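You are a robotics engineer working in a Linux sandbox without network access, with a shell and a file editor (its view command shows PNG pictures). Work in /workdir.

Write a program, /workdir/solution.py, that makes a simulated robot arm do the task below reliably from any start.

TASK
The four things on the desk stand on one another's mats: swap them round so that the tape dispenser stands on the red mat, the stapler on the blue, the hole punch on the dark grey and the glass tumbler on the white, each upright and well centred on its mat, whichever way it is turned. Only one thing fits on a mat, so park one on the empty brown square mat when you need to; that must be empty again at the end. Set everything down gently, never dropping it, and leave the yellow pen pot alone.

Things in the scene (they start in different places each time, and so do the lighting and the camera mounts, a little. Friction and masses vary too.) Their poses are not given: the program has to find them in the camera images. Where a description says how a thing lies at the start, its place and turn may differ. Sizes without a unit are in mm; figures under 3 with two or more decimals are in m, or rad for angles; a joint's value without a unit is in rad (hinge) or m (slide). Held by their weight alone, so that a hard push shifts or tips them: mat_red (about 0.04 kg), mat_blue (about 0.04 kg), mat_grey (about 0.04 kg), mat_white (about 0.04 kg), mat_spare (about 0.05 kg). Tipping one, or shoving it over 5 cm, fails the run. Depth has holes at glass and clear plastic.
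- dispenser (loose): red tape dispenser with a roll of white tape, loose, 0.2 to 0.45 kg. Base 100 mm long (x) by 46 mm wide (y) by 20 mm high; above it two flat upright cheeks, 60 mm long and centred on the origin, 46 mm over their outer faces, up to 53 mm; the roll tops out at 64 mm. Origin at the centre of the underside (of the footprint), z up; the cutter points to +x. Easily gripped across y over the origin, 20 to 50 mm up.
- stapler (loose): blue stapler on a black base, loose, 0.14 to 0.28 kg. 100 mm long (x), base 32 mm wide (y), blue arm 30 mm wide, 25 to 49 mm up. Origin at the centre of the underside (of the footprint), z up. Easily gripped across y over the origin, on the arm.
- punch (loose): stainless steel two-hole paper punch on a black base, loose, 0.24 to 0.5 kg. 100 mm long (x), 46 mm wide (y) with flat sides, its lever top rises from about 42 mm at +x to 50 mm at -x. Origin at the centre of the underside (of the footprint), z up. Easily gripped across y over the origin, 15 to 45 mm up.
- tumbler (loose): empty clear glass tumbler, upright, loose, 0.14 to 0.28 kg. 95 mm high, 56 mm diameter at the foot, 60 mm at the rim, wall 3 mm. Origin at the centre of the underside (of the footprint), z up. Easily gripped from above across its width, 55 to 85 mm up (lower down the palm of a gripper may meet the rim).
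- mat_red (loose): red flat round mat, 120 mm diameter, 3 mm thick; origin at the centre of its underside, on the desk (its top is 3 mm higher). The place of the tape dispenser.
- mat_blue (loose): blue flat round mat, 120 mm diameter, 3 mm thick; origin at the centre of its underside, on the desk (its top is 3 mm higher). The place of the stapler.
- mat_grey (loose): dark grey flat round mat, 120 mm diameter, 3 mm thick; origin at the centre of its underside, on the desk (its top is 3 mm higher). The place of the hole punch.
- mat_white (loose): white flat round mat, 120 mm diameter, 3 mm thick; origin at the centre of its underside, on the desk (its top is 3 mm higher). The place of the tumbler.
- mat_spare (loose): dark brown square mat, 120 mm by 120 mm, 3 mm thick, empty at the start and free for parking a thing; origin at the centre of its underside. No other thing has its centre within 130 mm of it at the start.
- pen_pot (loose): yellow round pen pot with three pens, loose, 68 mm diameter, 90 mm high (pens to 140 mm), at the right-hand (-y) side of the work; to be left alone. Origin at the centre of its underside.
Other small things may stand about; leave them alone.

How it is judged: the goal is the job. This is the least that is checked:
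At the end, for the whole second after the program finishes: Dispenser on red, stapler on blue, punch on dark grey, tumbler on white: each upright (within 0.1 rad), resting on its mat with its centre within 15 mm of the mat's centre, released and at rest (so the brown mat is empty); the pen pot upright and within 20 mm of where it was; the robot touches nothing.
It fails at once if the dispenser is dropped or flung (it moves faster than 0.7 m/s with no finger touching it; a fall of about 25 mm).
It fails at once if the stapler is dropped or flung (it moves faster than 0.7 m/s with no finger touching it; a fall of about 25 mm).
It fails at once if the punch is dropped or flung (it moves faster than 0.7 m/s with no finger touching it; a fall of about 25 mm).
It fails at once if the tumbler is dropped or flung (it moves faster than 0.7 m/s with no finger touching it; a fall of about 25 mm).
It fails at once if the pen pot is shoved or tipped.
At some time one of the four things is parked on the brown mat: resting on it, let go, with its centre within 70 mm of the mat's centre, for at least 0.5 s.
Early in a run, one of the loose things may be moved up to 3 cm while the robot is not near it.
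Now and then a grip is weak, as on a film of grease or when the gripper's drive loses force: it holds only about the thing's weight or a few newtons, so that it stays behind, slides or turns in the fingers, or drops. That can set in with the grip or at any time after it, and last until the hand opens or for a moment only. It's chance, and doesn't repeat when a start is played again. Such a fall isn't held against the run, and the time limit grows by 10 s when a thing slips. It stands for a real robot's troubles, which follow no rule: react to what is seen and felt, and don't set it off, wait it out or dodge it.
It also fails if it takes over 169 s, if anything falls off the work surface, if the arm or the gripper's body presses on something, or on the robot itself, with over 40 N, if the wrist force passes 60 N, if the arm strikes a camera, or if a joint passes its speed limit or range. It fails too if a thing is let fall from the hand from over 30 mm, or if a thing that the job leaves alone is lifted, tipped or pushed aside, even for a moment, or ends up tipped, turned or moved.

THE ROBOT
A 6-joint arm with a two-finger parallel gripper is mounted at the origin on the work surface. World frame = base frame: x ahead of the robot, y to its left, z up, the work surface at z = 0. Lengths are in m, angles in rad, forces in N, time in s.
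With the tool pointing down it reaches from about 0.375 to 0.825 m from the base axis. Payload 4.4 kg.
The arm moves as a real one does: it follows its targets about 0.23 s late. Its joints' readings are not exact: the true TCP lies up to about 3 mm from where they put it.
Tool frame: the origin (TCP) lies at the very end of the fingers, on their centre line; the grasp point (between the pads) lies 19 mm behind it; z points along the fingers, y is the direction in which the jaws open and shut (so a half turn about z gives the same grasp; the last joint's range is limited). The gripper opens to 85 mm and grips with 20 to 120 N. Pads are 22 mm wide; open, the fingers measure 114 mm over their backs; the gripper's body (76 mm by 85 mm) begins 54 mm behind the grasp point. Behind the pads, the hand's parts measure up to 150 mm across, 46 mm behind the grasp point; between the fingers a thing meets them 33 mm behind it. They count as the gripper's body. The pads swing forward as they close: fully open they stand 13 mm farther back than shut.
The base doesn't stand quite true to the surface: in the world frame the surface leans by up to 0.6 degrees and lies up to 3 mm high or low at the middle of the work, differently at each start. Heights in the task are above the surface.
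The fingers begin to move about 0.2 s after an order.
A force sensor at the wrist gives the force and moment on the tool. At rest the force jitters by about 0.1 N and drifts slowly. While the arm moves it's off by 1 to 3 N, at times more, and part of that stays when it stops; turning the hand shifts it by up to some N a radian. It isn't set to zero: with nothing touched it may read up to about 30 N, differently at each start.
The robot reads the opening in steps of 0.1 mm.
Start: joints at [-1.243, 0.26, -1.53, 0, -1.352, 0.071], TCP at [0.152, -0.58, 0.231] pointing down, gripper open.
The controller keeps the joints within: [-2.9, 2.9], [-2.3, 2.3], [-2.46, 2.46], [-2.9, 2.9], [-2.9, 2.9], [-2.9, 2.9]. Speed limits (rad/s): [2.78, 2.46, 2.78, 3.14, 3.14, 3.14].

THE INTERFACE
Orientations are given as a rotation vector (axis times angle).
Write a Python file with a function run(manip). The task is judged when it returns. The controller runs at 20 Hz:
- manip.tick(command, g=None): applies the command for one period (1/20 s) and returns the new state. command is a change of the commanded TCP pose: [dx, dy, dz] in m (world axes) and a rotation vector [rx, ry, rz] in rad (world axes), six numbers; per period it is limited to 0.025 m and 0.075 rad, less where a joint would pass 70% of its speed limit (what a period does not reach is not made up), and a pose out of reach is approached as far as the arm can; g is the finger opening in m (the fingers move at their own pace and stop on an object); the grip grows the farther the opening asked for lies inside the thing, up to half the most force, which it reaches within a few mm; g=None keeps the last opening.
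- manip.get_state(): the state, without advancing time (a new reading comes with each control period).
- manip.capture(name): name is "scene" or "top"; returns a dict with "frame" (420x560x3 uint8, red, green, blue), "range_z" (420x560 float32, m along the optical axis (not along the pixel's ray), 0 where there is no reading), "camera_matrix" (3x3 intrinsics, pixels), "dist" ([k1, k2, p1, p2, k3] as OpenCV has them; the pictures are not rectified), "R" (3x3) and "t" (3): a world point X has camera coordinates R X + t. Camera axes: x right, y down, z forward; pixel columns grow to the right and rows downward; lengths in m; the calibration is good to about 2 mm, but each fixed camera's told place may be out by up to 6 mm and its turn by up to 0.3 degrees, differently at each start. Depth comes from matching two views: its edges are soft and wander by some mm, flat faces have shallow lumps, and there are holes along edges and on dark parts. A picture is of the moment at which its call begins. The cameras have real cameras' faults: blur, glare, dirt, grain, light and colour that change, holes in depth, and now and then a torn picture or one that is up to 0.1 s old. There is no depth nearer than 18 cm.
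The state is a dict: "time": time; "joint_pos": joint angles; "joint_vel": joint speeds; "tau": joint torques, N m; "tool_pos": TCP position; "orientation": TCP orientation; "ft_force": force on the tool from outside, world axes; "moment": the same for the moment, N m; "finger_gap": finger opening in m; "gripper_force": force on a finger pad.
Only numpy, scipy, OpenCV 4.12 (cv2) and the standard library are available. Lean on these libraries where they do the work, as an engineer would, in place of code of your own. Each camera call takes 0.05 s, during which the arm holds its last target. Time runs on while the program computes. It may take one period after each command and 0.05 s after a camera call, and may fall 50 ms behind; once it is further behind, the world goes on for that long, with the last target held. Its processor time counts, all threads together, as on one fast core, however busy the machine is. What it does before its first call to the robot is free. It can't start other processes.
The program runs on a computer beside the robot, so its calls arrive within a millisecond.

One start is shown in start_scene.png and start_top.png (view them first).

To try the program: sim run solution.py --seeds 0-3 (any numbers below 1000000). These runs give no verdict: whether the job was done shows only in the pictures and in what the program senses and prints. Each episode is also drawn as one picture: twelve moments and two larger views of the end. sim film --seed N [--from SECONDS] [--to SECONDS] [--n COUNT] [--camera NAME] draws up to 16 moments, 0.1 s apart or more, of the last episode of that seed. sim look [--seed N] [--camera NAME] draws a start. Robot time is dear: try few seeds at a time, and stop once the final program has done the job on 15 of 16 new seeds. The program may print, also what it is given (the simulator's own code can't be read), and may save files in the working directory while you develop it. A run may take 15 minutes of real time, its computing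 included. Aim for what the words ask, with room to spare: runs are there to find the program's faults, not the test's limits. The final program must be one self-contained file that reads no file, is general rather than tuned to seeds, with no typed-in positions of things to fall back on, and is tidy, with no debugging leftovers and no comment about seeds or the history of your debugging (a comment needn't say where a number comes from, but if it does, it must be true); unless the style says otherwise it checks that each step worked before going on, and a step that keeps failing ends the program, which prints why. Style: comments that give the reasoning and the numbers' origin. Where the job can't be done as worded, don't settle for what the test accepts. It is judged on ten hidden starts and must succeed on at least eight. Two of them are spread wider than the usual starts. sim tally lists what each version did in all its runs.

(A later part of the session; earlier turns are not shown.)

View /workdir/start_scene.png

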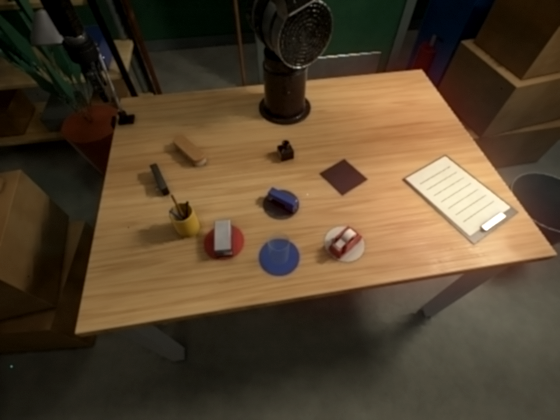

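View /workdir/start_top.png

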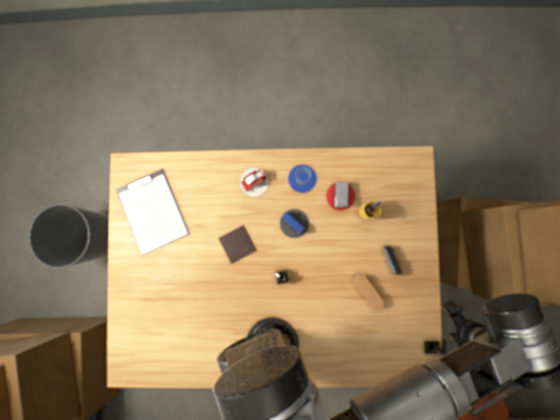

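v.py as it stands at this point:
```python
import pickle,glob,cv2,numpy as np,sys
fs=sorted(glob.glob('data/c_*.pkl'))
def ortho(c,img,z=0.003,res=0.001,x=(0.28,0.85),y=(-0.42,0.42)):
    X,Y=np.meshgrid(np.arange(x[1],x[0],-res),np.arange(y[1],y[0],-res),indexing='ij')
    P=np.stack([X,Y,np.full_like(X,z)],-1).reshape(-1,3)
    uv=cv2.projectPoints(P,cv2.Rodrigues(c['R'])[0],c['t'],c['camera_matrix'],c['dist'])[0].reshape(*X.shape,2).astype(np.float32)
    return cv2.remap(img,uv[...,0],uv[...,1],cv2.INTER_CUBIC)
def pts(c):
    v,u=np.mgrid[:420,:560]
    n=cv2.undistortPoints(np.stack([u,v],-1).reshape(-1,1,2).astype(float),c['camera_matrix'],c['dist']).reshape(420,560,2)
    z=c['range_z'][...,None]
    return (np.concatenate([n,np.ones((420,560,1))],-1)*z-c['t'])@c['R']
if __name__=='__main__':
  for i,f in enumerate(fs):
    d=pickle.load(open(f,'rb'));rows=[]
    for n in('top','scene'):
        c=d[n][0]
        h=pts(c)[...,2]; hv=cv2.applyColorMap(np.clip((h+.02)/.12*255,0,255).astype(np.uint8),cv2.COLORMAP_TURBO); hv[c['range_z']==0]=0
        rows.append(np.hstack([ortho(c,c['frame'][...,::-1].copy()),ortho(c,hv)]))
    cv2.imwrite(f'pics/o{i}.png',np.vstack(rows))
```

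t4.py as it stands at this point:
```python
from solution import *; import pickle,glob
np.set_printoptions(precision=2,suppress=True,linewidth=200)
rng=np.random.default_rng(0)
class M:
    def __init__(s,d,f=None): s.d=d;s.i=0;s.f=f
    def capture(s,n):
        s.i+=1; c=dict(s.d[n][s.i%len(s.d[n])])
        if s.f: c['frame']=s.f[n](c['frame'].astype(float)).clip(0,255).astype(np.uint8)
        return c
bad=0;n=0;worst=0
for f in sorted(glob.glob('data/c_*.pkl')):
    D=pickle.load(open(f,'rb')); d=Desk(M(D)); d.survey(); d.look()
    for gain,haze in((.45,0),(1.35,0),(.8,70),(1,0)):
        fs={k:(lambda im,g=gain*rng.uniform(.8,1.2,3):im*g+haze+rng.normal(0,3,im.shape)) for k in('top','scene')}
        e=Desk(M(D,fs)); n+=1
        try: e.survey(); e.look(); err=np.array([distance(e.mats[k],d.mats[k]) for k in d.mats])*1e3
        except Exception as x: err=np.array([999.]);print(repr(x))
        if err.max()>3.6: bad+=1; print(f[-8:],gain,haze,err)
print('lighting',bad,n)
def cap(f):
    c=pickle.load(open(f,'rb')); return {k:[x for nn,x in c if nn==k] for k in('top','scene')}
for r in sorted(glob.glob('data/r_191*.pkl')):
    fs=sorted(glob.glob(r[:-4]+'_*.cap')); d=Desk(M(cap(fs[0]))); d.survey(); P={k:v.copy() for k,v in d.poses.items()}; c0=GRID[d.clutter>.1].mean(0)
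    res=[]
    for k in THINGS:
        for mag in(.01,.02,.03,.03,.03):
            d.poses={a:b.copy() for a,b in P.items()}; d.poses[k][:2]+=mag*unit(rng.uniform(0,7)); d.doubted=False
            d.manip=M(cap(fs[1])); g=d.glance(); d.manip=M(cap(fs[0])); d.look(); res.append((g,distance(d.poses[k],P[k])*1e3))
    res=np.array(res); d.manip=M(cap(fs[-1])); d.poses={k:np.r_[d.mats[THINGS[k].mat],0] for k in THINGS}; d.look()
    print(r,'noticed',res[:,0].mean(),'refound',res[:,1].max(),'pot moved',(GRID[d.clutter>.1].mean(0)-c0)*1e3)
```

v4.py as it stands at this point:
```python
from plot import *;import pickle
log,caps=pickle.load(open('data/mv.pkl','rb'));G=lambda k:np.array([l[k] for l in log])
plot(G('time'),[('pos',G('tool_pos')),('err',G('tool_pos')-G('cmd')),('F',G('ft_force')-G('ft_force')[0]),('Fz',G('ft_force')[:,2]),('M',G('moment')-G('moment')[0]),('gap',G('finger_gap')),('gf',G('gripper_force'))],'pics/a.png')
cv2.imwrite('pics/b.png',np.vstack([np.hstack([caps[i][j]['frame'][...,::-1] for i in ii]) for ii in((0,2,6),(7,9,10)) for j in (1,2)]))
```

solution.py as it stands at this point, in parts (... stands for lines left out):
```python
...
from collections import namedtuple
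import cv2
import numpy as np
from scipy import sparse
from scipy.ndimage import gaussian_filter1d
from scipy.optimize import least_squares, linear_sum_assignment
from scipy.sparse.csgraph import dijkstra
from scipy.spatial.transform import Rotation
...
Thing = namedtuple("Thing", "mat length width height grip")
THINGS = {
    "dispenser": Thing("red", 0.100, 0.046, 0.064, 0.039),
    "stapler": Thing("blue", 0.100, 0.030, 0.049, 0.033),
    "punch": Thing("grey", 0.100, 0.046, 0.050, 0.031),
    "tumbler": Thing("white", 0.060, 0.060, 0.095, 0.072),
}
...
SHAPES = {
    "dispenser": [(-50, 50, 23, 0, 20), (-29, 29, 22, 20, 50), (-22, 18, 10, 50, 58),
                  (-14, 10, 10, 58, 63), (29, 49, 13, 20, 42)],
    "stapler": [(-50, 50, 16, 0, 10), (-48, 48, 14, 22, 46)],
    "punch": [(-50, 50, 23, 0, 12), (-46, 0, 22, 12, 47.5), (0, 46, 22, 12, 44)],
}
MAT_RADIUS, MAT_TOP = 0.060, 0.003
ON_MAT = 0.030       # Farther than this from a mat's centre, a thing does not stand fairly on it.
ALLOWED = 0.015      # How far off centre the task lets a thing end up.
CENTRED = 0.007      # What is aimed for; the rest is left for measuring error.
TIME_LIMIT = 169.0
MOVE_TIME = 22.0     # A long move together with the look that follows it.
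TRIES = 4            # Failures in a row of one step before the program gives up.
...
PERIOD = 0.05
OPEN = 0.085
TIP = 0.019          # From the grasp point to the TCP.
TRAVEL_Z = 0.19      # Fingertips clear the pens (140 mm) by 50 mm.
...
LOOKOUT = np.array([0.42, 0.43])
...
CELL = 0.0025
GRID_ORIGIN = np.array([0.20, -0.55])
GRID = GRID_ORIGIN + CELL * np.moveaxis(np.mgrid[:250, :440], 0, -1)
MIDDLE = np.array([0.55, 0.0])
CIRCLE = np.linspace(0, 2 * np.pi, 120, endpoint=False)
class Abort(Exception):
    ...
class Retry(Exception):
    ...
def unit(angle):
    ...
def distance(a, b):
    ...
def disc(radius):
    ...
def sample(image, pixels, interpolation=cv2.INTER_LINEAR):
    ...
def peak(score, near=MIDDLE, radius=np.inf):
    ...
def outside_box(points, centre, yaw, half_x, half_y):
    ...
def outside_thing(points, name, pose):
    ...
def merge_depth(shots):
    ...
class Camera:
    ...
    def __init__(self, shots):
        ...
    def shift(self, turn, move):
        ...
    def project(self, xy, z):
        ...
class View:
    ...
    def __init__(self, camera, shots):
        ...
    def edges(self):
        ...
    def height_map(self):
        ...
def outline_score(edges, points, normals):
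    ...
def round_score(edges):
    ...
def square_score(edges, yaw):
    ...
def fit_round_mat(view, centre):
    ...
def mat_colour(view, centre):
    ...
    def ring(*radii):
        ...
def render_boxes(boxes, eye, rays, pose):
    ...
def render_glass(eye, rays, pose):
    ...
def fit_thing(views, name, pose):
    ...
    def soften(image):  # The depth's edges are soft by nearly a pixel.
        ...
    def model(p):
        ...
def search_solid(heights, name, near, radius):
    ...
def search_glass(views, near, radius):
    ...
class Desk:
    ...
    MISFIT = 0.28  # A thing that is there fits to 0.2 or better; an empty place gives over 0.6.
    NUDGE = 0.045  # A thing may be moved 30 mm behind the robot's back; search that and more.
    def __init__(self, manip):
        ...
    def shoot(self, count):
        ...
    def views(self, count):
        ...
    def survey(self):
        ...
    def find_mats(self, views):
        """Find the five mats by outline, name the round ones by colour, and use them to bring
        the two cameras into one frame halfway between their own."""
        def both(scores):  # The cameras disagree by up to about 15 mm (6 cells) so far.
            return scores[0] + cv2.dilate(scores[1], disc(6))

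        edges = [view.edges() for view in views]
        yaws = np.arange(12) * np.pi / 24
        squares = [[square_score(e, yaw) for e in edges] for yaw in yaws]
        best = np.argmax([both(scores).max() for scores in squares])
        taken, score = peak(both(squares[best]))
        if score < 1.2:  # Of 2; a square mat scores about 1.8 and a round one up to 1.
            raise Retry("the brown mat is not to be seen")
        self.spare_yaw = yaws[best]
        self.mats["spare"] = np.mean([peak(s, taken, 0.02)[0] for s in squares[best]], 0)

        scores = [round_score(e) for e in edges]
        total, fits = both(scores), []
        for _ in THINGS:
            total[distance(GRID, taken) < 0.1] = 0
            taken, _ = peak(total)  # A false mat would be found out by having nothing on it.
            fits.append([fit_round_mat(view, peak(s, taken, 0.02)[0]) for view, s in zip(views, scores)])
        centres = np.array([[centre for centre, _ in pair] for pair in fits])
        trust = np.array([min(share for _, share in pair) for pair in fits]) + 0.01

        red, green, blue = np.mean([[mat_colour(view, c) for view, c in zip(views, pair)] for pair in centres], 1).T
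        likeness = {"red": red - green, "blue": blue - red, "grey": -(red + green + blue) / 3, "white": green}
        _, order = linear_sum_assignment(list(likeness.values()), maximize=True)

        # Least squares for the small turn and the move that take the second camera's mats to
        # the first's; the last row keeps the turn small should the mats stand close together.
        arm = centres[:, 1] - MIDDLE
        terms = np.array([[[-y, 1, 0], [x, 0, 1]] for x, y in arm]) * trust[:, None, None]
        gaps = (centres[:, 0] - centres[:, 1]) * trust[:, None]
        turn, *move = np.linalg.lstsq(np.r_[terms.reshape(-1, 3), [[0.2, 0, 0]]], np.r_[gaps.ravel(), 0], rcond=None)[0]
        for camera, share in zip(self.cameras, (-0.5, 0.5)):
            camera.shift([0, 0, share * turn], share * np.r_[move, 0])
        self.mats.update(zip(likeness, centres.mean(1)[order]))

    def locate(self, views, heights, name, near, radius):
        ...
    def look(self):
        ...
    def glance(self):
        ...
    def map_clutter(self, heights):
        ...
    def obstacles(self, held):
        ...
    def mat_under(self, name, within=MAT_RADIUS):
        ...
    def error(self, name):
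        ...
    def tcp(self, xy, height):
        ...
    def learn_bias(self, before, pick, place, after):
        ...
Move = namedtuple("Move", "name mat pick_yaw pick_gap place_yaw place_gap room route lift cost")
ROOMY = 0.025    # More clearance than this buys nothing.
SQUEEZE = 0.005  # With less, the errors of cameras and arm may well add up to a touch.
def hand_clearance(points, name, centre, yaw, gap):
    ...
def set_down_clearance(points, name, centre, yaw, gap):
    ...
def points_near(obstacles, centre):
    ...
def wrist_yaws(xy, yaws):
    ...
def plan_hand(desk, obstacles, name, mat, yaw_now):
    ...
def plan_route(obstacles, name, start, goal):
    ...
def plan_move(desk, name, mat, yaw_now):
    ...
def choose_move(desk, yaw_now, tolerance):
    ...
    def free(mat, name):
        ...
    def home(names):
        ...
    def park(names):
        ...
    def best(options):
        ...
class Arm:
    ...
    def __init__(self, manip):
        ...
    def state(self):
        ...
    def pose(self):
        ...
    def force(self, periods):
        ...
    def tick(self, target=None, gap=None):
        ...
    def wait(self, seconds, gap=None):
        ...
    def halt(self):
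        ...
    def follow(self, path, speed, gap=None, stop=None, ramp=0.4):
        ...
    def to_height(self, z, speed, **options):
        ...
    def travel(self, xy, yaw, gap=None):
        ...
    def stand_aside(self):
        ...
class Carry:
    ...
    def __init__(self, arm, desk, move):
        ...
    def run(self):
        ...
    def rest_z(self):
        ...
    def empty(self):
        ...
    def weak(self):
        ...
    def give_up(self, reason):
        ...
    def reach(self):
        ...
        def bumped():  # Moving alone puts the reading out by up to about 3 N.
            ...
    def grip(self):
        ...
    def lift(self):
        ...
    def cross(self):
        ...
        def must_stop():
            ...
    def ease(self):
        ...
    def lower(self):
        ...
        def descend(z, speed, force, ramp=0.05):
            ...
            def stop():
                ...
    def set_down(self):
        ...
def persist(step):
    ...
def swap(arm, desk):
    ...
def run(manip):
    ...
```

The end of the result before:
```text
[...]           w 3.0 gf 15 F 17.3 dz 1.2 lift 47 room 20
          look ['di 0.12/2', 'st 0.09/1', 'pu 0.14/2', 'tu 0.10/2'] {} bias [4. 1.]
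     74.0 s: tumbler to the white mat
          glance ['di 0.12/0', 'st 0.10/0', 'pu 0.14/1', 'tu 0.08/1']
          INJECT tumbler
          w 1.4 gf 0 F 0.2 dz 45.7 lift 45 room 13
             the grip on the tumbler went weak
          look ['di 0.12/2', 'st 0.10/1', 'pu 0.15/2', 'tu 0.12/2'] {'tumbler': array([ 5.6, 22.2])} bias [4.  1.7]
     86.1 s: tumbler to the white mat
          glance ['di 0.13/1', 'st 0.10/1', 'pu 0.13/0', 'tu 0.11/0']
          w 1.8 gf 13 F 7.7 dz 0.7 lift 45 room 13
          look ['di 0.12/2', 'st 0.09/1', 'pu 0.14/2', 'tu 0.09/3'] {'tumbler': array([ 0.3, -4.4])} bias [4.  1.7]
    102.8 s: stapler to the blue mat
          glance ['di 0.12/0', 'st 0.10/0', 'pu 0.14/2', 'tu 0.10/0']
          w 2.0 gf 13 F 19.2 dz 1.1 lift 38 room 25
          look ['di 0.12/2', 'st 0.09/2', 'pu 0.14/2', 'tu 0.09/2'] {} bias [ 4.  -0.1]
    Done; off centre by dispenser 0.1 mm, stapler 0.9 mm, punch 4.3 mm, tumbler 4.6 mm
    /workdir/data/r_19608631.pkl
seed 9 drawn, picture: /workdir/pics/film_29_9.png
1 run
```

```bash
cd /workdir; python3 - <<'E'
s=open('solution.py').read()
a=s.index("        red, green, blue = np.mean("); b=s.index("        # Least squares for the small turn")
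s=s[:a]+'''        # Hue first, as shadow and glare change it least; brightness parts the two neutral mats.
        red, green, blue = np.mean([[mat_colour(view, c) for view, c in zip(views, pair)] for pair in centres], 1).T
        unnamed = list(range(len(centres)))
        for mat, likeness in (("red", red - green), ("blue", blue - green), ("white", green), ("grey", -green)):
            best = max(unnamed, key=likeness.__getitem__)
            unnamed.remove(best)
            self.mats[mat] = centres[best].mean(0)

'''+s[b:]
s=s.replace("        self.mats.update(zip(likeness, centres.mean(1)[order]))\n","")
open('solution.py','w').write(s)
E
cat > t5.py <<'E'
from solution import *; import pickle,glob
from v import ortho
np.set_printoptions(precision=2,suppress=True,linewidth=200)
exec(open('t4.py').read().split("bad=0")[0].split("rng=np.random.default_rng(0)")[1])
for f in sorted(glob.glob('data/c_*.pkl')):
    d=Desk(M(pickle.load(open(f,'rb')))); d.survey(); V=d.views(5)
    c=np.array([np.mean([mat_colour(v,d.mats[k]) for v in V],0) for k in('red','blue','grey','white')])
    print('R-G',c[:,0]-c[:,1],'B-G',c[:,2]-c[:,1],'B-R',c[:,2]-c[:,0],'G',c[:,1])
ims=[]
for r in sorted(glob.glob('data/r_191*.pkl')):
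    fs=sorted(glob.glob(r[:-4]+'_*.cap')); o=[]
    for f in (fs[0],fs[-1]):
        c=[x for n,x in pickle.load(open(f,'rb')) if n=='scene']; o.append(ortho(c[0],np.median([x['frame'] for x in c],0).astype(np.uint8)[...,::-1].copy(),x=(.4,.75),y=(-.55,-.2),res=.001))
    ims.append(np.vstack(o+[cv2.absdiff(*o)*2]))
cv2.imwrite('pics/a.png',np.hstack(ims))
E
OMP_NUM_THREADS=1 python3 t5.py; OMP_NUM_THREADS=1 python3 t4.py | grep -v data/
```

View /workdir/pics/a.png

```text
R-G [ 0.6  -0.19  0.42 -0.16] B-G [0.07 0.77 0.17 0.21] B-R [-0.53  0.96 -0.25  0.38] G [-0.75 -0.68 -1.27  0.04]
R-G [ 0.76 -0.33  0.27 -0.18] B-G [0.18 0.83 0.09 0.29] B-R [-0.58  1.16 -0.17  0.47] G [-1.01 -0.87 -1.13  0.2 ]
R-G [ 0.65 -0.14 -0.21 -0.16] B-G [0.19 0.59 0.29 0.2 ] B-R [-0.46  0.74  0.5   0.36] G [-0.73 -1.03 -0.72  0.22]
R-G [ 0.75 -0.33 -0.1  -0.2 ] B-G [0.22 0.75 0.24 0.24] B-R [-0.52  1.08  0.34  0.44] G [-0.89 -0.64 -0.6   0.15]
R-G [ 0.72 -0.33  0.17 -0.18] B-G [0.21 0.7  0.26 0.27] B-R [-0.51  1.03  0.09  0.45] G [-0.89 -0.46 -1.05 -0.17]
R-G [ 0.71 -0.32 -0.06 -0.12] B-G [0.16 0.61 0.19 0.18] B-R [-0.55  0.93  0.26  0.3 ] G [-1.07 -0.46 -1.05 -0.33]
R-G [ 0.69 -0.44  0.2  -0.18] B-G [0.18 0.72 0.18 0.27] B-R [-0.51  1.16 -0.02  0.45] G [-0.98 -0.43 -1.27  0.07]
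R-G [ 0.66 -0.31 -0.15 -0.15] B-G [0.17 0.68 0.24 0.24] B-R [-0.49  0.98  0.39  0.39] G [-0.78 -0.79 -0.65  0.23]
R-G [ 0.73 -0.4  -0.08 -0.04] B-G [0.19 0.82 0.25 0.18] B-R [-0.53  1.22  0.33  0.22] G [-0.84 -0.89 -0.93 -0.31]
R-G [ 0.52 -0.31 -0.07 -0.07] B-G [0.17 0.67 0.19 0.2 ] B-R [-0.34  0.97  0.25  0.28] G [-0.74 -0.51 -0.72 -0.1 ]
R-G [ 0.58 -0.45  0.08 -0.17] B-G [0.12 0.78 0.24 0.26] B-R [-0.46  1.23  0.16  0.42] G [-1.35 -0.52 -1.05  0.09]
R-G [ 0.54 -0.3   0.02 -0.15] B-G [0.08 0.55 0.14 0.2 ] B-R [-0.46  0.86  0.12  0.35] G [-0.91 -0.42 -0.72 -0.09]
R-G [ 0.57 -0.42 -0.11 -0.19] B-G [0.2  0.74 0.21 0.24] B-R [-0.37  1.16  0.32  0.43] G [-0.75 -0.41 -0.55  0.29]
R-G [ 0.74 -0.36 -0.14 -0.14] B-G [0.16 0.74 0.21 0.27] B-R [-0.57  1.1   0.35  0.41] G [-0.79 -0.61 -0.55  0.28]
R-G [ 0.63 -0.32 -0.15 -0.16] B-G [0.16 0.65 0.23 0.26] B-R [-0.47  0.97  0.38  0.43] G [-0.82 -0.41 -0.59  0.27]
R-G [ 0.54 -0.42 -0.19 -0.15] B-G [0.17 0.78 0.29 0.23] B-R [-0.37  1.2   0.48  0.38] G [-1.05 -0.54 -0.64  0.2 ]
3708.pkl 1.35 0 [  2.5  368.33   0.35   0.94 367.58]
7775.pkl 1.35 0 [0.   0.1  0.02 3.8  0.27]
lighting 2 64
```

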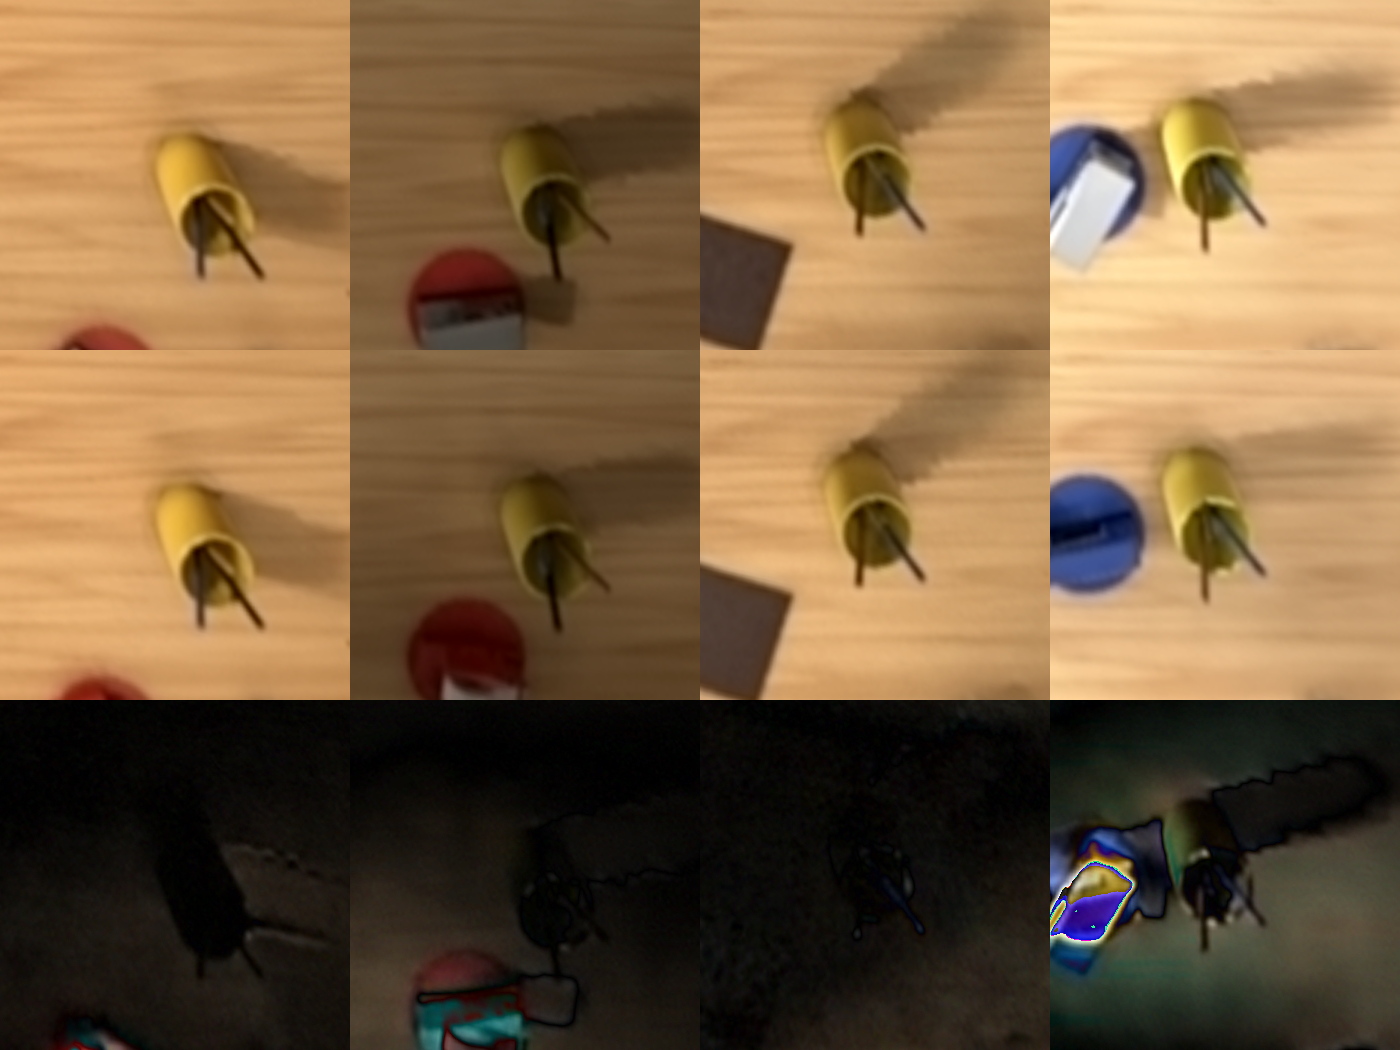

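```bash
cd /workdir; python3 - <<'E'
s=open('solution.py').read()
def rep(a,b):
    global s
    assert s.count(a)==1,(s.count(a),a); s=s.replace(a,b)
rep("        # Hue first, as shadow and glare change it least; brightness parts the two neutral mats.\n",
"        # The plainest differences go first. The dispenser's glow can tint the grey mat red,\n        # so the red mat must be bright in red as well as red in hue.\n")
rep('''(("red", red - green), ("blue", blue - green), ("white", green), ("grey", -green))''','''(("blue", blue - green), ("white", green), ("red", 1.5 * red - green), ("grey", -red))''')
open('solution.py','w').write(s)
E
OMP_NUM_THREADS=1 python3 t4.py | grep -v data/
cat > t6.py <<'E'
from solution import *; import pickle,glob
exec(open('t4.py').read().split("bad=0")[0].split("rng=np.random.default_rng(0)")[1])
ims=[]
for f in sorted(glob.glob('data/c_*.pkl')):
    d=Desk(M(pickle.load(open(f,'rb')))); d.survey(); v=d.views(5)[0]
    c=GRID[d.clutter>.1].mean(0); xy=c+np.moveaxis(np.mgrid[-.08:.08:.0005,-.08:.08:.0005],0,-1)
    im=(np.exp(sample(v.colour,v.camera.project(xy,.09),cv2.INTER_CUBIC))-12).clip(0,255).astype(np.uint8)[...,::-1].copy()
    m=sample((d.clutter>.1).astype(np.uint8),((xy-GRID_ORIGIN)/CELL)[...,::-1].astype(np.float32).copy(),cv2.INTER_NEAREST)
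    cv2.drawContours(im,cv2.findContours(m,0,1)[0],-1,(255,0,0),1); ims.append(im[::-1,::-1])
cv2.imwrite('pics/a.png',np.vstack([np.hstack(ims[i:i+4]) for i in range(0,16,4)]))
E
python3 t6.py
```

View /workdir/pics/a.png

```text
7775.pkl 1.35 0 [0.   0.02 3.8  0.1  0.27]
lighting 1 64
```

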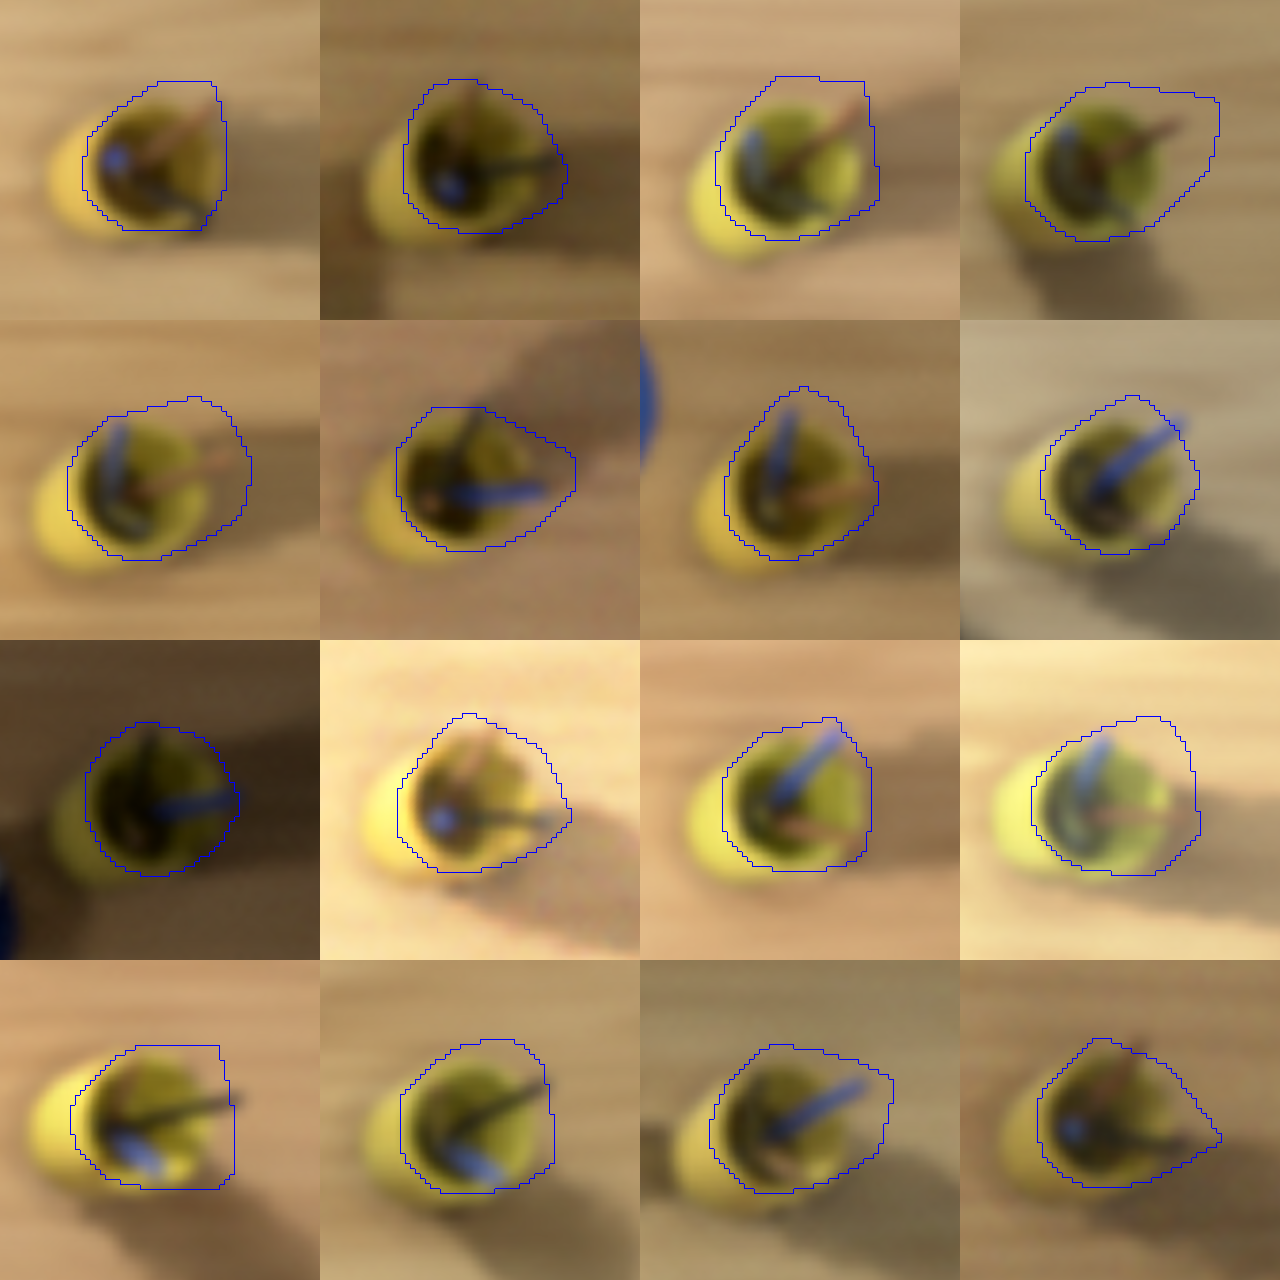

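```bash
cd /workdir; sed -n '/^# -* planning/,$p' solution.py; awk 'length>115' solution.py
```

```text
# ---------------------------------------------------------------------------------- planning

Move = namedtuple("Move", "name mat pick_yaw pick_gap place_yaw place_gap room route lift cost")
ROOMY = 0.025    # More clearance than this buys nothing.
SQUEEZE = 0.005  # With less, the errors of cameras and arm may well add up to a touch.


def hand_clearance(points, name, centre, yaw, gap):
    """Least room between obstacle points (x, y, height) and the open hand at a thing.
    The fingers are 14.5 mm thick and 22 mm wide; the links above them, 150 mm across when
    fully open, are taken to begin right above the pads and to narrow by less than the gap."""
    grip = THINGS[name].grip
    parts = [(0.013, gap / 2 + 0.0145, grip - TIP), (0.022, 0.075 - (OPEN - gap) / 5, grip + 0.019),
             (0.043, 0.043, grip + 0.046)]
    return min(outside_box(points[points[:, 2] > bottom - 0.005], centre, yaw, x, y).min(initial=ROOMY)
               for x, y, bottom in parts)


def set_down_clearance(points, name, centre, yaw, gap):
    """The same for the thing and the hand together."""
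    return min(hand_clearance(points, name, centre, yaw, gap),
               outside_thing(points, name, np.r_[centre[:2], yaw]).min(initial=ROOMY))


def points_near(obstacles, centre):
    near = (obstacles > 0) & (distance(GRID, centre) < 0.13)
    return np.c_[GRID[near], obstacles[near]]


def wrist_yaws(xy, yaws):
    """Those yaws the last joint can give at a place: it is near zero when the yaw equals the
    bearing from the base, and 2.4 rad leaves 0.5 rad of its range unused."""
    return [yaw for yaw in yaws if abs(yaw - np.arctan2(xy[1], xy[0])) < 2.4]


def plan_hand(desk, obstacles, name, mat, yaw_now):
    """Choose yaw and opening for picking and for placing. Returns them and the least room."""
    pose, goal, width = desk.poses[name], desk.mats[mat], THINGS[name].width
    any_yaw = np.arange(-np.pi, np.pi, np.pi / 12)
    gaps = np.linspace(OPEN, width + 0.012, 5)

    points, picks = points_near(obstacles, pose), []
    for yaw in wrist_yaws(pose, any_yaw if name == "tumbler" else pose[2] + np.pi * np.arange(-3, 3)):
        for gap in gaps:  # The opening shares the room between the thing and its neighbours.
            outer, inner = hand_clearance(points, name, pose, yaw, gap), (gap - width) / 2
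            bearing = abs(yaw - np.arctan2(pose[1], pose[0]))
            score = min(outer, inner) + 0.1 * (outer + inner) - 0.0005 * (abs(yaw - yaw_now) + bearing)
            picks.append((score, yaw, gap, min(outer, inner)))
    _, pick_yaw, pick_gap, pick_room = max(picks)

    # Yaw is free at the goal. Parking turns by a right angle if it can, as that shows the
    # cameras' bias in both directions (see learn_bias); otherwise little turning is best.
    wanted = np.pi / 2 if mat == "spare" else 0
    points, places, place_gap = points_near(obstacles, goal), [], min(OPEN, width + 0.024)
    for yaw in wrist_yaws(goal, pick_yaw + any_yaw):
        room = set_down_clearance(points, name, goal, yaw, place_gap)
        places.append((room - 0.002 * abs(abs(yaw - pick_yaw) - wanted), yaw, room))
    _, place_yaw, place_room = max(places)
    return (pick_yaw, pick_gap, place_yaw, place_gap), min(pick_room, place_room)


def plan_route(obstacles, name, start, goal):
    """A way round the other things rather than over them, so that a thing which slips out has
    a short fall onto bare desk. Returns the route and the lift it needs."""
    thing = THINGS[name]
    # Lift by just more than the fingers overlap the thing: one that slides down then leaves
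    # them cleanly as it lands, instead of being dragged along and tipped over.
    low = thing.height - thing.grip + TIP + 0.003
    # The load and the hand as discs, since they turn on the way: (radius, height of underside).
    discs = [(0.040 if name == "tumbler" else 0.056, 0.0), (0.075, thing.grip + 0.019)]

    step = 4  # The search runs on cells of 10 mm.
    nodes = GRID[::step, ::step]
    room = np.min([cv2.distanceTransform((obstacles <= (under and low + under - 0.012)).astype(np.uint8),
                                         cv2.DIST_L2, 5)[::step, ::step] * CELL - radius
                   for radius, under in discs], 0)
    # Keep inside the arm's reach, and no nearer the desk's front edge than the mats are.
    reach = np.linalg.norm(nodes, axis=-1)
    astray = (reach < 0.39) | (reach > 0.78) | (nodes[..., 0] > max(0.72, start[0], goal[0]) + 0.01)
    toll = 1 + 2 * np.clip(1 - room / 0.045, 0, 1) ** 2 + 12 * (room < 0.010) + 100 * astray

    index = np.arange(toll.size).reshape(toll.shape)
    pairs = [(index[1:], index[:-1]), (index[:, 1:], index[:, :-1]),
             (index[1:, 1:], index[:-1, :-1]), (index[1:, :-1], index[:-1, 1:])]
    a, b = (np.concatenate([pair[k].ravel() for pair in pairs]) for k in (0, 1))
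    nodes, toll = nodes.reshape(-1, 2), toll.ravel()
    graph = sparse.csr_matrix((distance(nodes[a], nodes[b]) * (toll[a] + toll[b]), (a, b)), (toll.size,) * 2)
    first, last = distance(nodes, start).argmin(), distance(nodes, goal).argmin()
    _, towards_goal = dijkstra(graph, directed=False, indices=last, return_predecessors=True)
    chain = [first]
    while chain[-1] != last:
        chain.append(towards_goal[chain[-1]])

    # Round the corners; mirroring the route through its ends keeps those in place.
    route = np.vstack([start[:2], nodes[chain[1:-1]], goal])
    route = np.pad(route, ((10, 10), (0, 0)), "reflect", reflect_type="odd")
    route = gaussian_filter1d(route, 2.5, axis=0)[10:-10]

    # Go over, with 15 mm to spare, whatever the route still passes within 6 mm of.
    taken = obstacles > 0
    apart = distance(GRID[taken][:, None], route).min(1)
    lift = max(obstacles[taken][apart < radius + 0.006].max(initial=0) + 0.015 - under for radius, under in discs)
    return route, max(lift, low)


def plan_move(desk, name, mat, yaw_now):
    obstacles = desk.obstacles(name)
    hand, room = plan_hand(desk, obstacles, name, mat, yaw_now)
    route, lift = plan_route(obstacles, name, desk.poses[name], desk.mats[mat])
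    # The cost only ranks moves: tight fits count most, then height, then length. The tumbler
    # leaves the least room between the fingers and tips most easily, so it goes last.
    cost = (100 * max(0.012 - room, 0) + 10 * lift + distance(route[1:], route[:-1]).sum()
            + 1.0 * (name == "tumbler"))
    return Move(name, mat, *hand, room, route, lift, cost)


def choose_move(desk, yaw_now, tolerance):
    """The next move, or None when every thing is within the tolerance on its own mat."""
    def free(mat, name):
        return all(outside_thing(desk.mats[mat], other, desk.poses[other]) > 0.025
                   for other in THINGS if other != name)

    def home(names):
        return [(name, THINGS[name].mat) for name in names if free(THINGS[name].mat, name)]

    def park(names):
        return [(name, "spare") for name in names if free("spare", name)]

    def best(options):
        return min((plan_move(desk, *option, yaw_now) for option in options), key=lambda m: m.cost, default=None)

    off_centre = [name for name in THINGS if desk.error(name) > tolerance]
    if not off_centre:
        return None
    away = [name for name in THINGS if desk.mat_under(name) != THINGS[name].mat]
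    strays = [name for name in THINGS if desk.mat_under(name, ON_MAT) is None]
    # Strays come first, since they are in the way. Otherwise a thing goes home if its mat is
    # free, and one is parked if none is. The bare desk must not stand in for the brown mat.
    first = [] if desk.has_parked else park(strays) or park(away)
    move = best(first or home(strays) or park(strays) or home(away) or park(away) or home(off_centre))
    if move is None or move.room < SQUEEZE:
        # A thing that has been pushed off centre may be crowding the rest: put it back first.
        tidy = best([(name, desk.mat_under(name)) for name in THINGS
                     if desk.mat_under(name) and not desk.mat_under(name, 0.015)])
        if tidy and (move is None or tidy.room > move.room):
            move = tidy
    if move is None:
        raise Abort("no mat is free for the " + " or the ".join(off_centre))
    return move


# ---------------------------------------------------------------------------------- the arm

class Arm:
    """The hand, pointing down, as a pose (x, y, z, yaw)."""

    def __init__(self, manip):
        self.manip = manip
        self.log = [manip.get_state()]
        self.target = self.pose()

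    @property
    def state(self):
        return self.log[-1]

    def pose(self):
        yaw = Rotation.from_rotvec(self.state["orientation"]).as_euler("xyz")[2]
        joints = self.state["joint_pos"]
        turns = np.round((joints[0] - joints[5] - yaw) / (2 * np.pi))  # Yaw is joint 1 less joint 6.
        return np.r_[self.state["tool_pos"], yaw + 2 * np.pi * turns]

    def force(self, periods):
        return np.mean([state["ft_force"] for state in self.log[-periods:]], 0)

    def tick(self, target=None, gap=None):
        step = np.zeros(4) if target is None else target - self.target
        step /= max(1, np.linalg.norm(step[:3]) / 0.024, abs(step[3]) / 0.07)  # The controller's limits.
        self.log.append(self.manip.tick([*step[:3], 0, 0, step[3]], gap))
        self.target = self.target + step

    def wait(self, seconds, gap=None):
        for _ in range(round(seconds / PERIOD)):
            self.tick(gap=gap)

    def halt(self):
        """Take back the lead that the target has over the lagging arm."""
        here = self.pose()
        while abs(here - self.target).max() > 1e-6:
            self.tick(here)

    def follow(self, path, speed, gap=None, stop=None, ramp=0.4):
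        """Run along poses at a speed, with smooth ramps; turning is held to 1 rad/s, which keeps
        the last joint under 70% of its limit. False if the stop condition came true."""
        path = np.vstack([self.target, path])
        steps = np.diff(path, axis=0)
        clock = np.r_[0, np.cumsum(np.maximum(np.linalg.norm(steps[:, :3], axis=1) / speed, abs(steps[:, 3])))]
        rates = np.convolve(np.ones(int(clock[-1] / PERIOD) + 1), np.hanning(round(ramp / PERIOD) + 3)[1:-1])
        for moment in np.cumsum(rates) / rates.sum() * clock[-1]:
            self.tick(np.array([np.interp(moment, clock, column) for column in path.T]), gap)
            if stop and stop():
                return False
        return True

    def to_height(self, z, speed, **options):
        return self.follow(np.r_[self.target[:2], z, self.target[3]], speed, **options)

    def travel(self, xy, yaw, gap=None):
        """Cross the desk above everything, on an arc about the base so as to stay in reach."""
        if self.target[2] < TRAVEL_Z - 0.01:
            self.to_height(TRAVEL_Z, 0.25)
        ends = [[np.hypot(*p[:2]), np.arctan2(p[1], p[0]), *p[2:]] for p in (self.target, [*xy, TRAVEL_Z, yaw])]
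        arc = np.linspace(*ends, 20)
        goal = np.c_[arc[:, :1] * unit(arc[:, 1]), arc[:, 2:]]
        self.follow(goal, 0.42, gap, ramp=0.5)
        self.wait(0.35)
        for _ in range(TRIES):  # What the controller cuts from a step is lost: make it up.
            if (abs(self.pose() - goal[-1]) < [0.004, 0.004, 0.006, 0.03]).all():
                return
            self.wait(0.3)
            self.target = self.pose()
            self.follow(goal[-1], 0.2)
            self.wait(0.4)
        raise Abort(f"the arm does not get to {np.round(goal[-1], 3)}")

    def stand_aside(self):
        """Go to the lookout, turning the hand only as far as the last joint's range asks."""
        bearing = np.arctan2(LOOKOUT[1], LOOKOUT[0])
        self.travel(LOOKOUT, np.clip(self.target[3], bearing - 2.0, bearing + 0.7))


# ---------------------------------------------------------------------------------- one move

class Carry:
    """One move of one thing, each step checked by the fingers' gap and force and by the wrist.

    The arm is stiff: against a firmly held thing the force grows by some 70 N for each mm
    of travel, and closing pads, which swing forward, press a thing down with three quarters
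    of their grip. So the grip is light whenever the thing is near the desk, where the pads
    can then slide before the force gets large, and full only in the air.
    """

    def __init__(self, arm, desk, move):
        self.arm, self.desk, self.move = arm, desk, move
        self.name, self.thing = move.name, THINGS[move.name]
        self.before = desk.poses[move.name].copy()

    def run(self):
        self.reach()
        self.grip()
        self.lift()
        self.cross()
        self.set_down()

    def rest_z(self):
        """TCP height at which the held thing would stand on a mat right here."""
        return self.desk.tcp(self.arm.target[:2] + self.desk.bias, self.thing.grip)[2]

    def empty(self):
        return self.arm.state["gripper_force"] < 0.5 and self.arm.state["finger_gap"] < self.held_gap - 0.002

    def weak(self):
        """A sound full grip reads 56 to 66 N; a failing one about half that or less."""
        return self.arm.state["gripper_force"] < 42

    def give_up(self, reason):
        """Let go (the thing is on the desk by now), back off and ask for a new look."""
        self.arm.wait(0.5, self.move.place_gap)
        self.arm.to_height(TRAVEL_Z, 0.2)
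        raise Retry(reason)

    def reach(self):
        arm, desk = self.arm, self.desk
        sunk = 0 if desk.mat_under(self.name) else MAT_TOP
        grasp = np.r_[desk.tcp(self.before, self.thing.grip - sunk), self.move.pick_yaw]
        arm.travel(grasp[:2], grasp[3], self.move.pick_gap)
        free = arm.force(3)
        if desk.glance():
            raise Retry("something has moved since the last look")

        def bumped():  # Moving alone puts the reading out by up to about 3 N.
            return np.linalg.norm(arm.force(1) - free) > 7

        # Open fingertips stand up to 13 mm above the TCP, so they are still clear of the top
        # when the fast part ends; the slow part gives a bump time to be noticed.
        above = grasp[2] + TIP - self.thing.grip + self.thing.height + 0.003
        if not (arm.to_height(above, 0.2, stop=bumped) and arm.to_height(grasp[2], 0.05, stop=bumped, ramp=0.2)):
            arm.halt()
            arm.to_height(TRAVEL_Z, 0.15)
            raise Retry(f"the hand met something on the way down to the {self.name}")
        arm.wait(0.35)
        self.tare = arm.force(3)[2]

    def grip(self):
        """Close at 60 mm/s, under half the fingers' own pace, to ease the thing into line; then
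        creep until the pads feel it. They act 0.2 s late, which adds 0.6 mm, or 15 to 20 N."""
        arm, width = self.arm, self.thing.width
        for gap in np.arange(self.move.pick_gap, width + 0.001, -0.003):
            arm.tick(gap=gap)
        for gap in np.arange(width + 0.0008, width - 0.005, -0.00015):
            arm.tick(gap=gap)
            if arm.state["gripper_force"] > 4 and arm.state["finger_gap"] < width + 0.001:
                break
        else:
            self.give_up(f"the fingers did not find the {self.name}'s sides")
        self.held_gap, self.pick = arm.state["finger_gap"], arm.pose()[[0, 1, 3]]

    def lift(self):
        """Squeeze once the thing is off its mat. Asking for 8 mm less than its width gives the
        full grip, and makes the gap show at once when the thing is gone."""
        arm = self.arm
        arm.to_height(arm.target[2] + 0.006, 0.04, ramp=0.1)
        arm.to_height(self.rest_z() + self.move.lift, 0.08, gap=self.thing.width - 0.008, ramp=0.2)
        arm.wait(0.35)
        self.weight = max(self.tare - arm.force(3)[2], 1.4)  # The lightest thing is 0.14 kg.

    def cross(self):
        """Follow the route. Should the grip fail, stop at the first clear spot and put the thing
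        down there, to be taken afresh: it may have slid, and a slow fall beats a moving one."""
        arm, desk, move = self.arm, self.desk, self.move
        obstacles = desk.obstacles(self.name)
        covered = np.r_[0, np.cumsum(distance(move.route[1:], move.route[:-1]))] + 1e-9
        yaws = move.pick_yaw + (move.place_yaw - move.pick_yaw) * covered / covered[-1]
        path = [np.r_[desk.tcp(xy, self.thing.grip + move.lift), yaw] for xy, yaw in zip(move.route, yaws)]
        failing = self.weak()

        def must_stop():
            nonlocal failing
            failing = failing or self.weak()
            if not failing:
                return False
            spot = arm.target[:2] + desk.bias  # Where the lagging arm would come to rest.
            return self.empty() or SQUEEZE < set_down_clearance(
                points_near(obstacles, spot), self.name, spot, arm.target[3], move.place_gap)

        # At 0.16 m/s a thing that falls has under a third of the energy needed to tip it over.
        arrived = not failing and arm.follow(path, 0.16, stop=must_stop, ramp=0.5)
        desk.poses[self.name] = np.r_[arm.target[:2] + desk.bias, self.before[2]]
        if not arrived:
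            arm.wait(0.25)
            if self.empty():
                self.give_up(f"the {self.name} slipped out of the fingers")
            self.lower()
            self.give_up(f"the grip on the {self.name} went weak")

    def ease(self):
        """Slacken the grip to 10 to 15 N, three times what the thing needs at a friction of 0.5.
        It falls by some 50 N for each mm of opening, so the ramp of 0.05 mm a period starts
        well above that and stops 9 N early, to allow for the fingers' delay."""
        arm, wanted = self.arm, 8 + 1.5 * self.weight
        start = arm.state["finger_gap"] + (arm.state["gripper_force"] - 50) / 50e3
        for gap in start + np.arange(0, 0.0015, 0.00005):
            if arm.state["gripper_force"] < wanted + 9:
                break
            arm.tick(gap=gap)

    def lower(self):
        """Come down until the wrist no longer bears the thing."""
        arm, rest = self.arm, self.rest_z()
        if arm.target[2] > rest + 0.055:  # From a high carry, first get down to a low one's height.
            arm.to_height(rest + 0.05, 0.08, stop=self.empty)
        self.ease()
        hanging = arm.force(3)[2]

        def descend(z, speed, force, ramp=0.05):
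            """Down to z, unless the desk pushes back with the force or the thing is lost."""
            def stop():
                return arm.force(1)[2] - hanging > force or arm.state["gripper_force"] < 0.5

            if not stop() and arm.target[2] > z + 0.0005 and not arm.to_height(z, speed, stop=stop, ramp=ramp):
                arm.halt()
            return stop

        # The surface's height is known to about 3 mm, so the end is taken at a crawl. A thing
        # that has swung in the fingers touches early with one end; the middle stage levels it.
        for _ in range(2):  # Twice, in case jitter stops the first.
            descend(rest + 0.006, 0.03, 0.7 * self.weight + 0.8, ramp=0.2)
        descend(rest + 0.002, 0.006, self.weight + 8)
        for _ in range(TRIES):
            landed = descend(rest - 0.010, 0.0035, 0.7 * self.weight + 0.2)
            arm.wait(0.1)
            if landed():  # Still so at rest: it was no jitter of the sensor.
                return
        raise Abort(f"the {self.name} does not come to rest where the desk should be")

    def set_down(self):
        arm = self.arm
        self.lower()
        self.place = arm.pose()[[0, 1, 3]]
        arm.wait(0.4, self.move.place_gap)


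def persist(step):
    """Repeat a look that fails: the next pictures may be better."""
    for _ in range(TRIES):
        try:
            return step()
        except Retry as trouble:
            reason = str(trouble)
    raise Abort(reason)


def swap(arm, desk):
    persist(desk.survey)
    failures = 0
    while True:
        now = arm.manip.get_state()["time"]
        # Without the time for one more move and a mishap, only a real miss is worth a move.
        tolerance = CENTRED if TIME_LIMIT - now > 1.5 * MOVE_TIME else ALLOWED - 0.002
        move = choose_move(desk, arm.target[3], tolerance)
        if move is None:
            return
        if now > 1.5 * TIME_LIMIT:
            raise Abort("the moves are leading nowhere and the time is long up")
        print(f"{now:5.1f} s: {move.name} to the {move.mat} mat")
        carry = Carry(arm, desk, move)
        try:
            carry.run()
            failures = 0
        except Retry as trouble:
            failures += 1
            print(f"         {trouble}")
            if failures == TRIES:
                raise Abort(f"{TRIES} moves in a row failed, the last because {trouble}")
        arm.stand_aside()
        persist(desk.look)
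        if not failures:
            desk.learn_bias(carry.before, carry.pick, carry.place, desk.poses[move.name])


def run(manip):
    arm, desk = Arm(manip), Desk(manip)
    try:
        swap(arm, desk)
    except Abort as reason:
        print(f"Stopped: {reason}.")
        return
    print("Done; off centre by " + ", ".join(f"{name} {desk.error(name) * 1000:.1f} mm" for name in THINGS))
        red, green, blue = np.mean([[mat_colour(view, c) for view, c in zip(views, pair)] for pair in centres], 1).T
        for mat, likeness in (("blue", blue - green), ("white", green), ("red", 1.5 * red - green), ("grey", -red)):
        turn, *move = np.linalg.lstsq(np.r_[terms.reshape(-1, 3), [[0.2, 0, 0]]], np.r_[gaps.ravel(), 0], rcond=None)[0]
```

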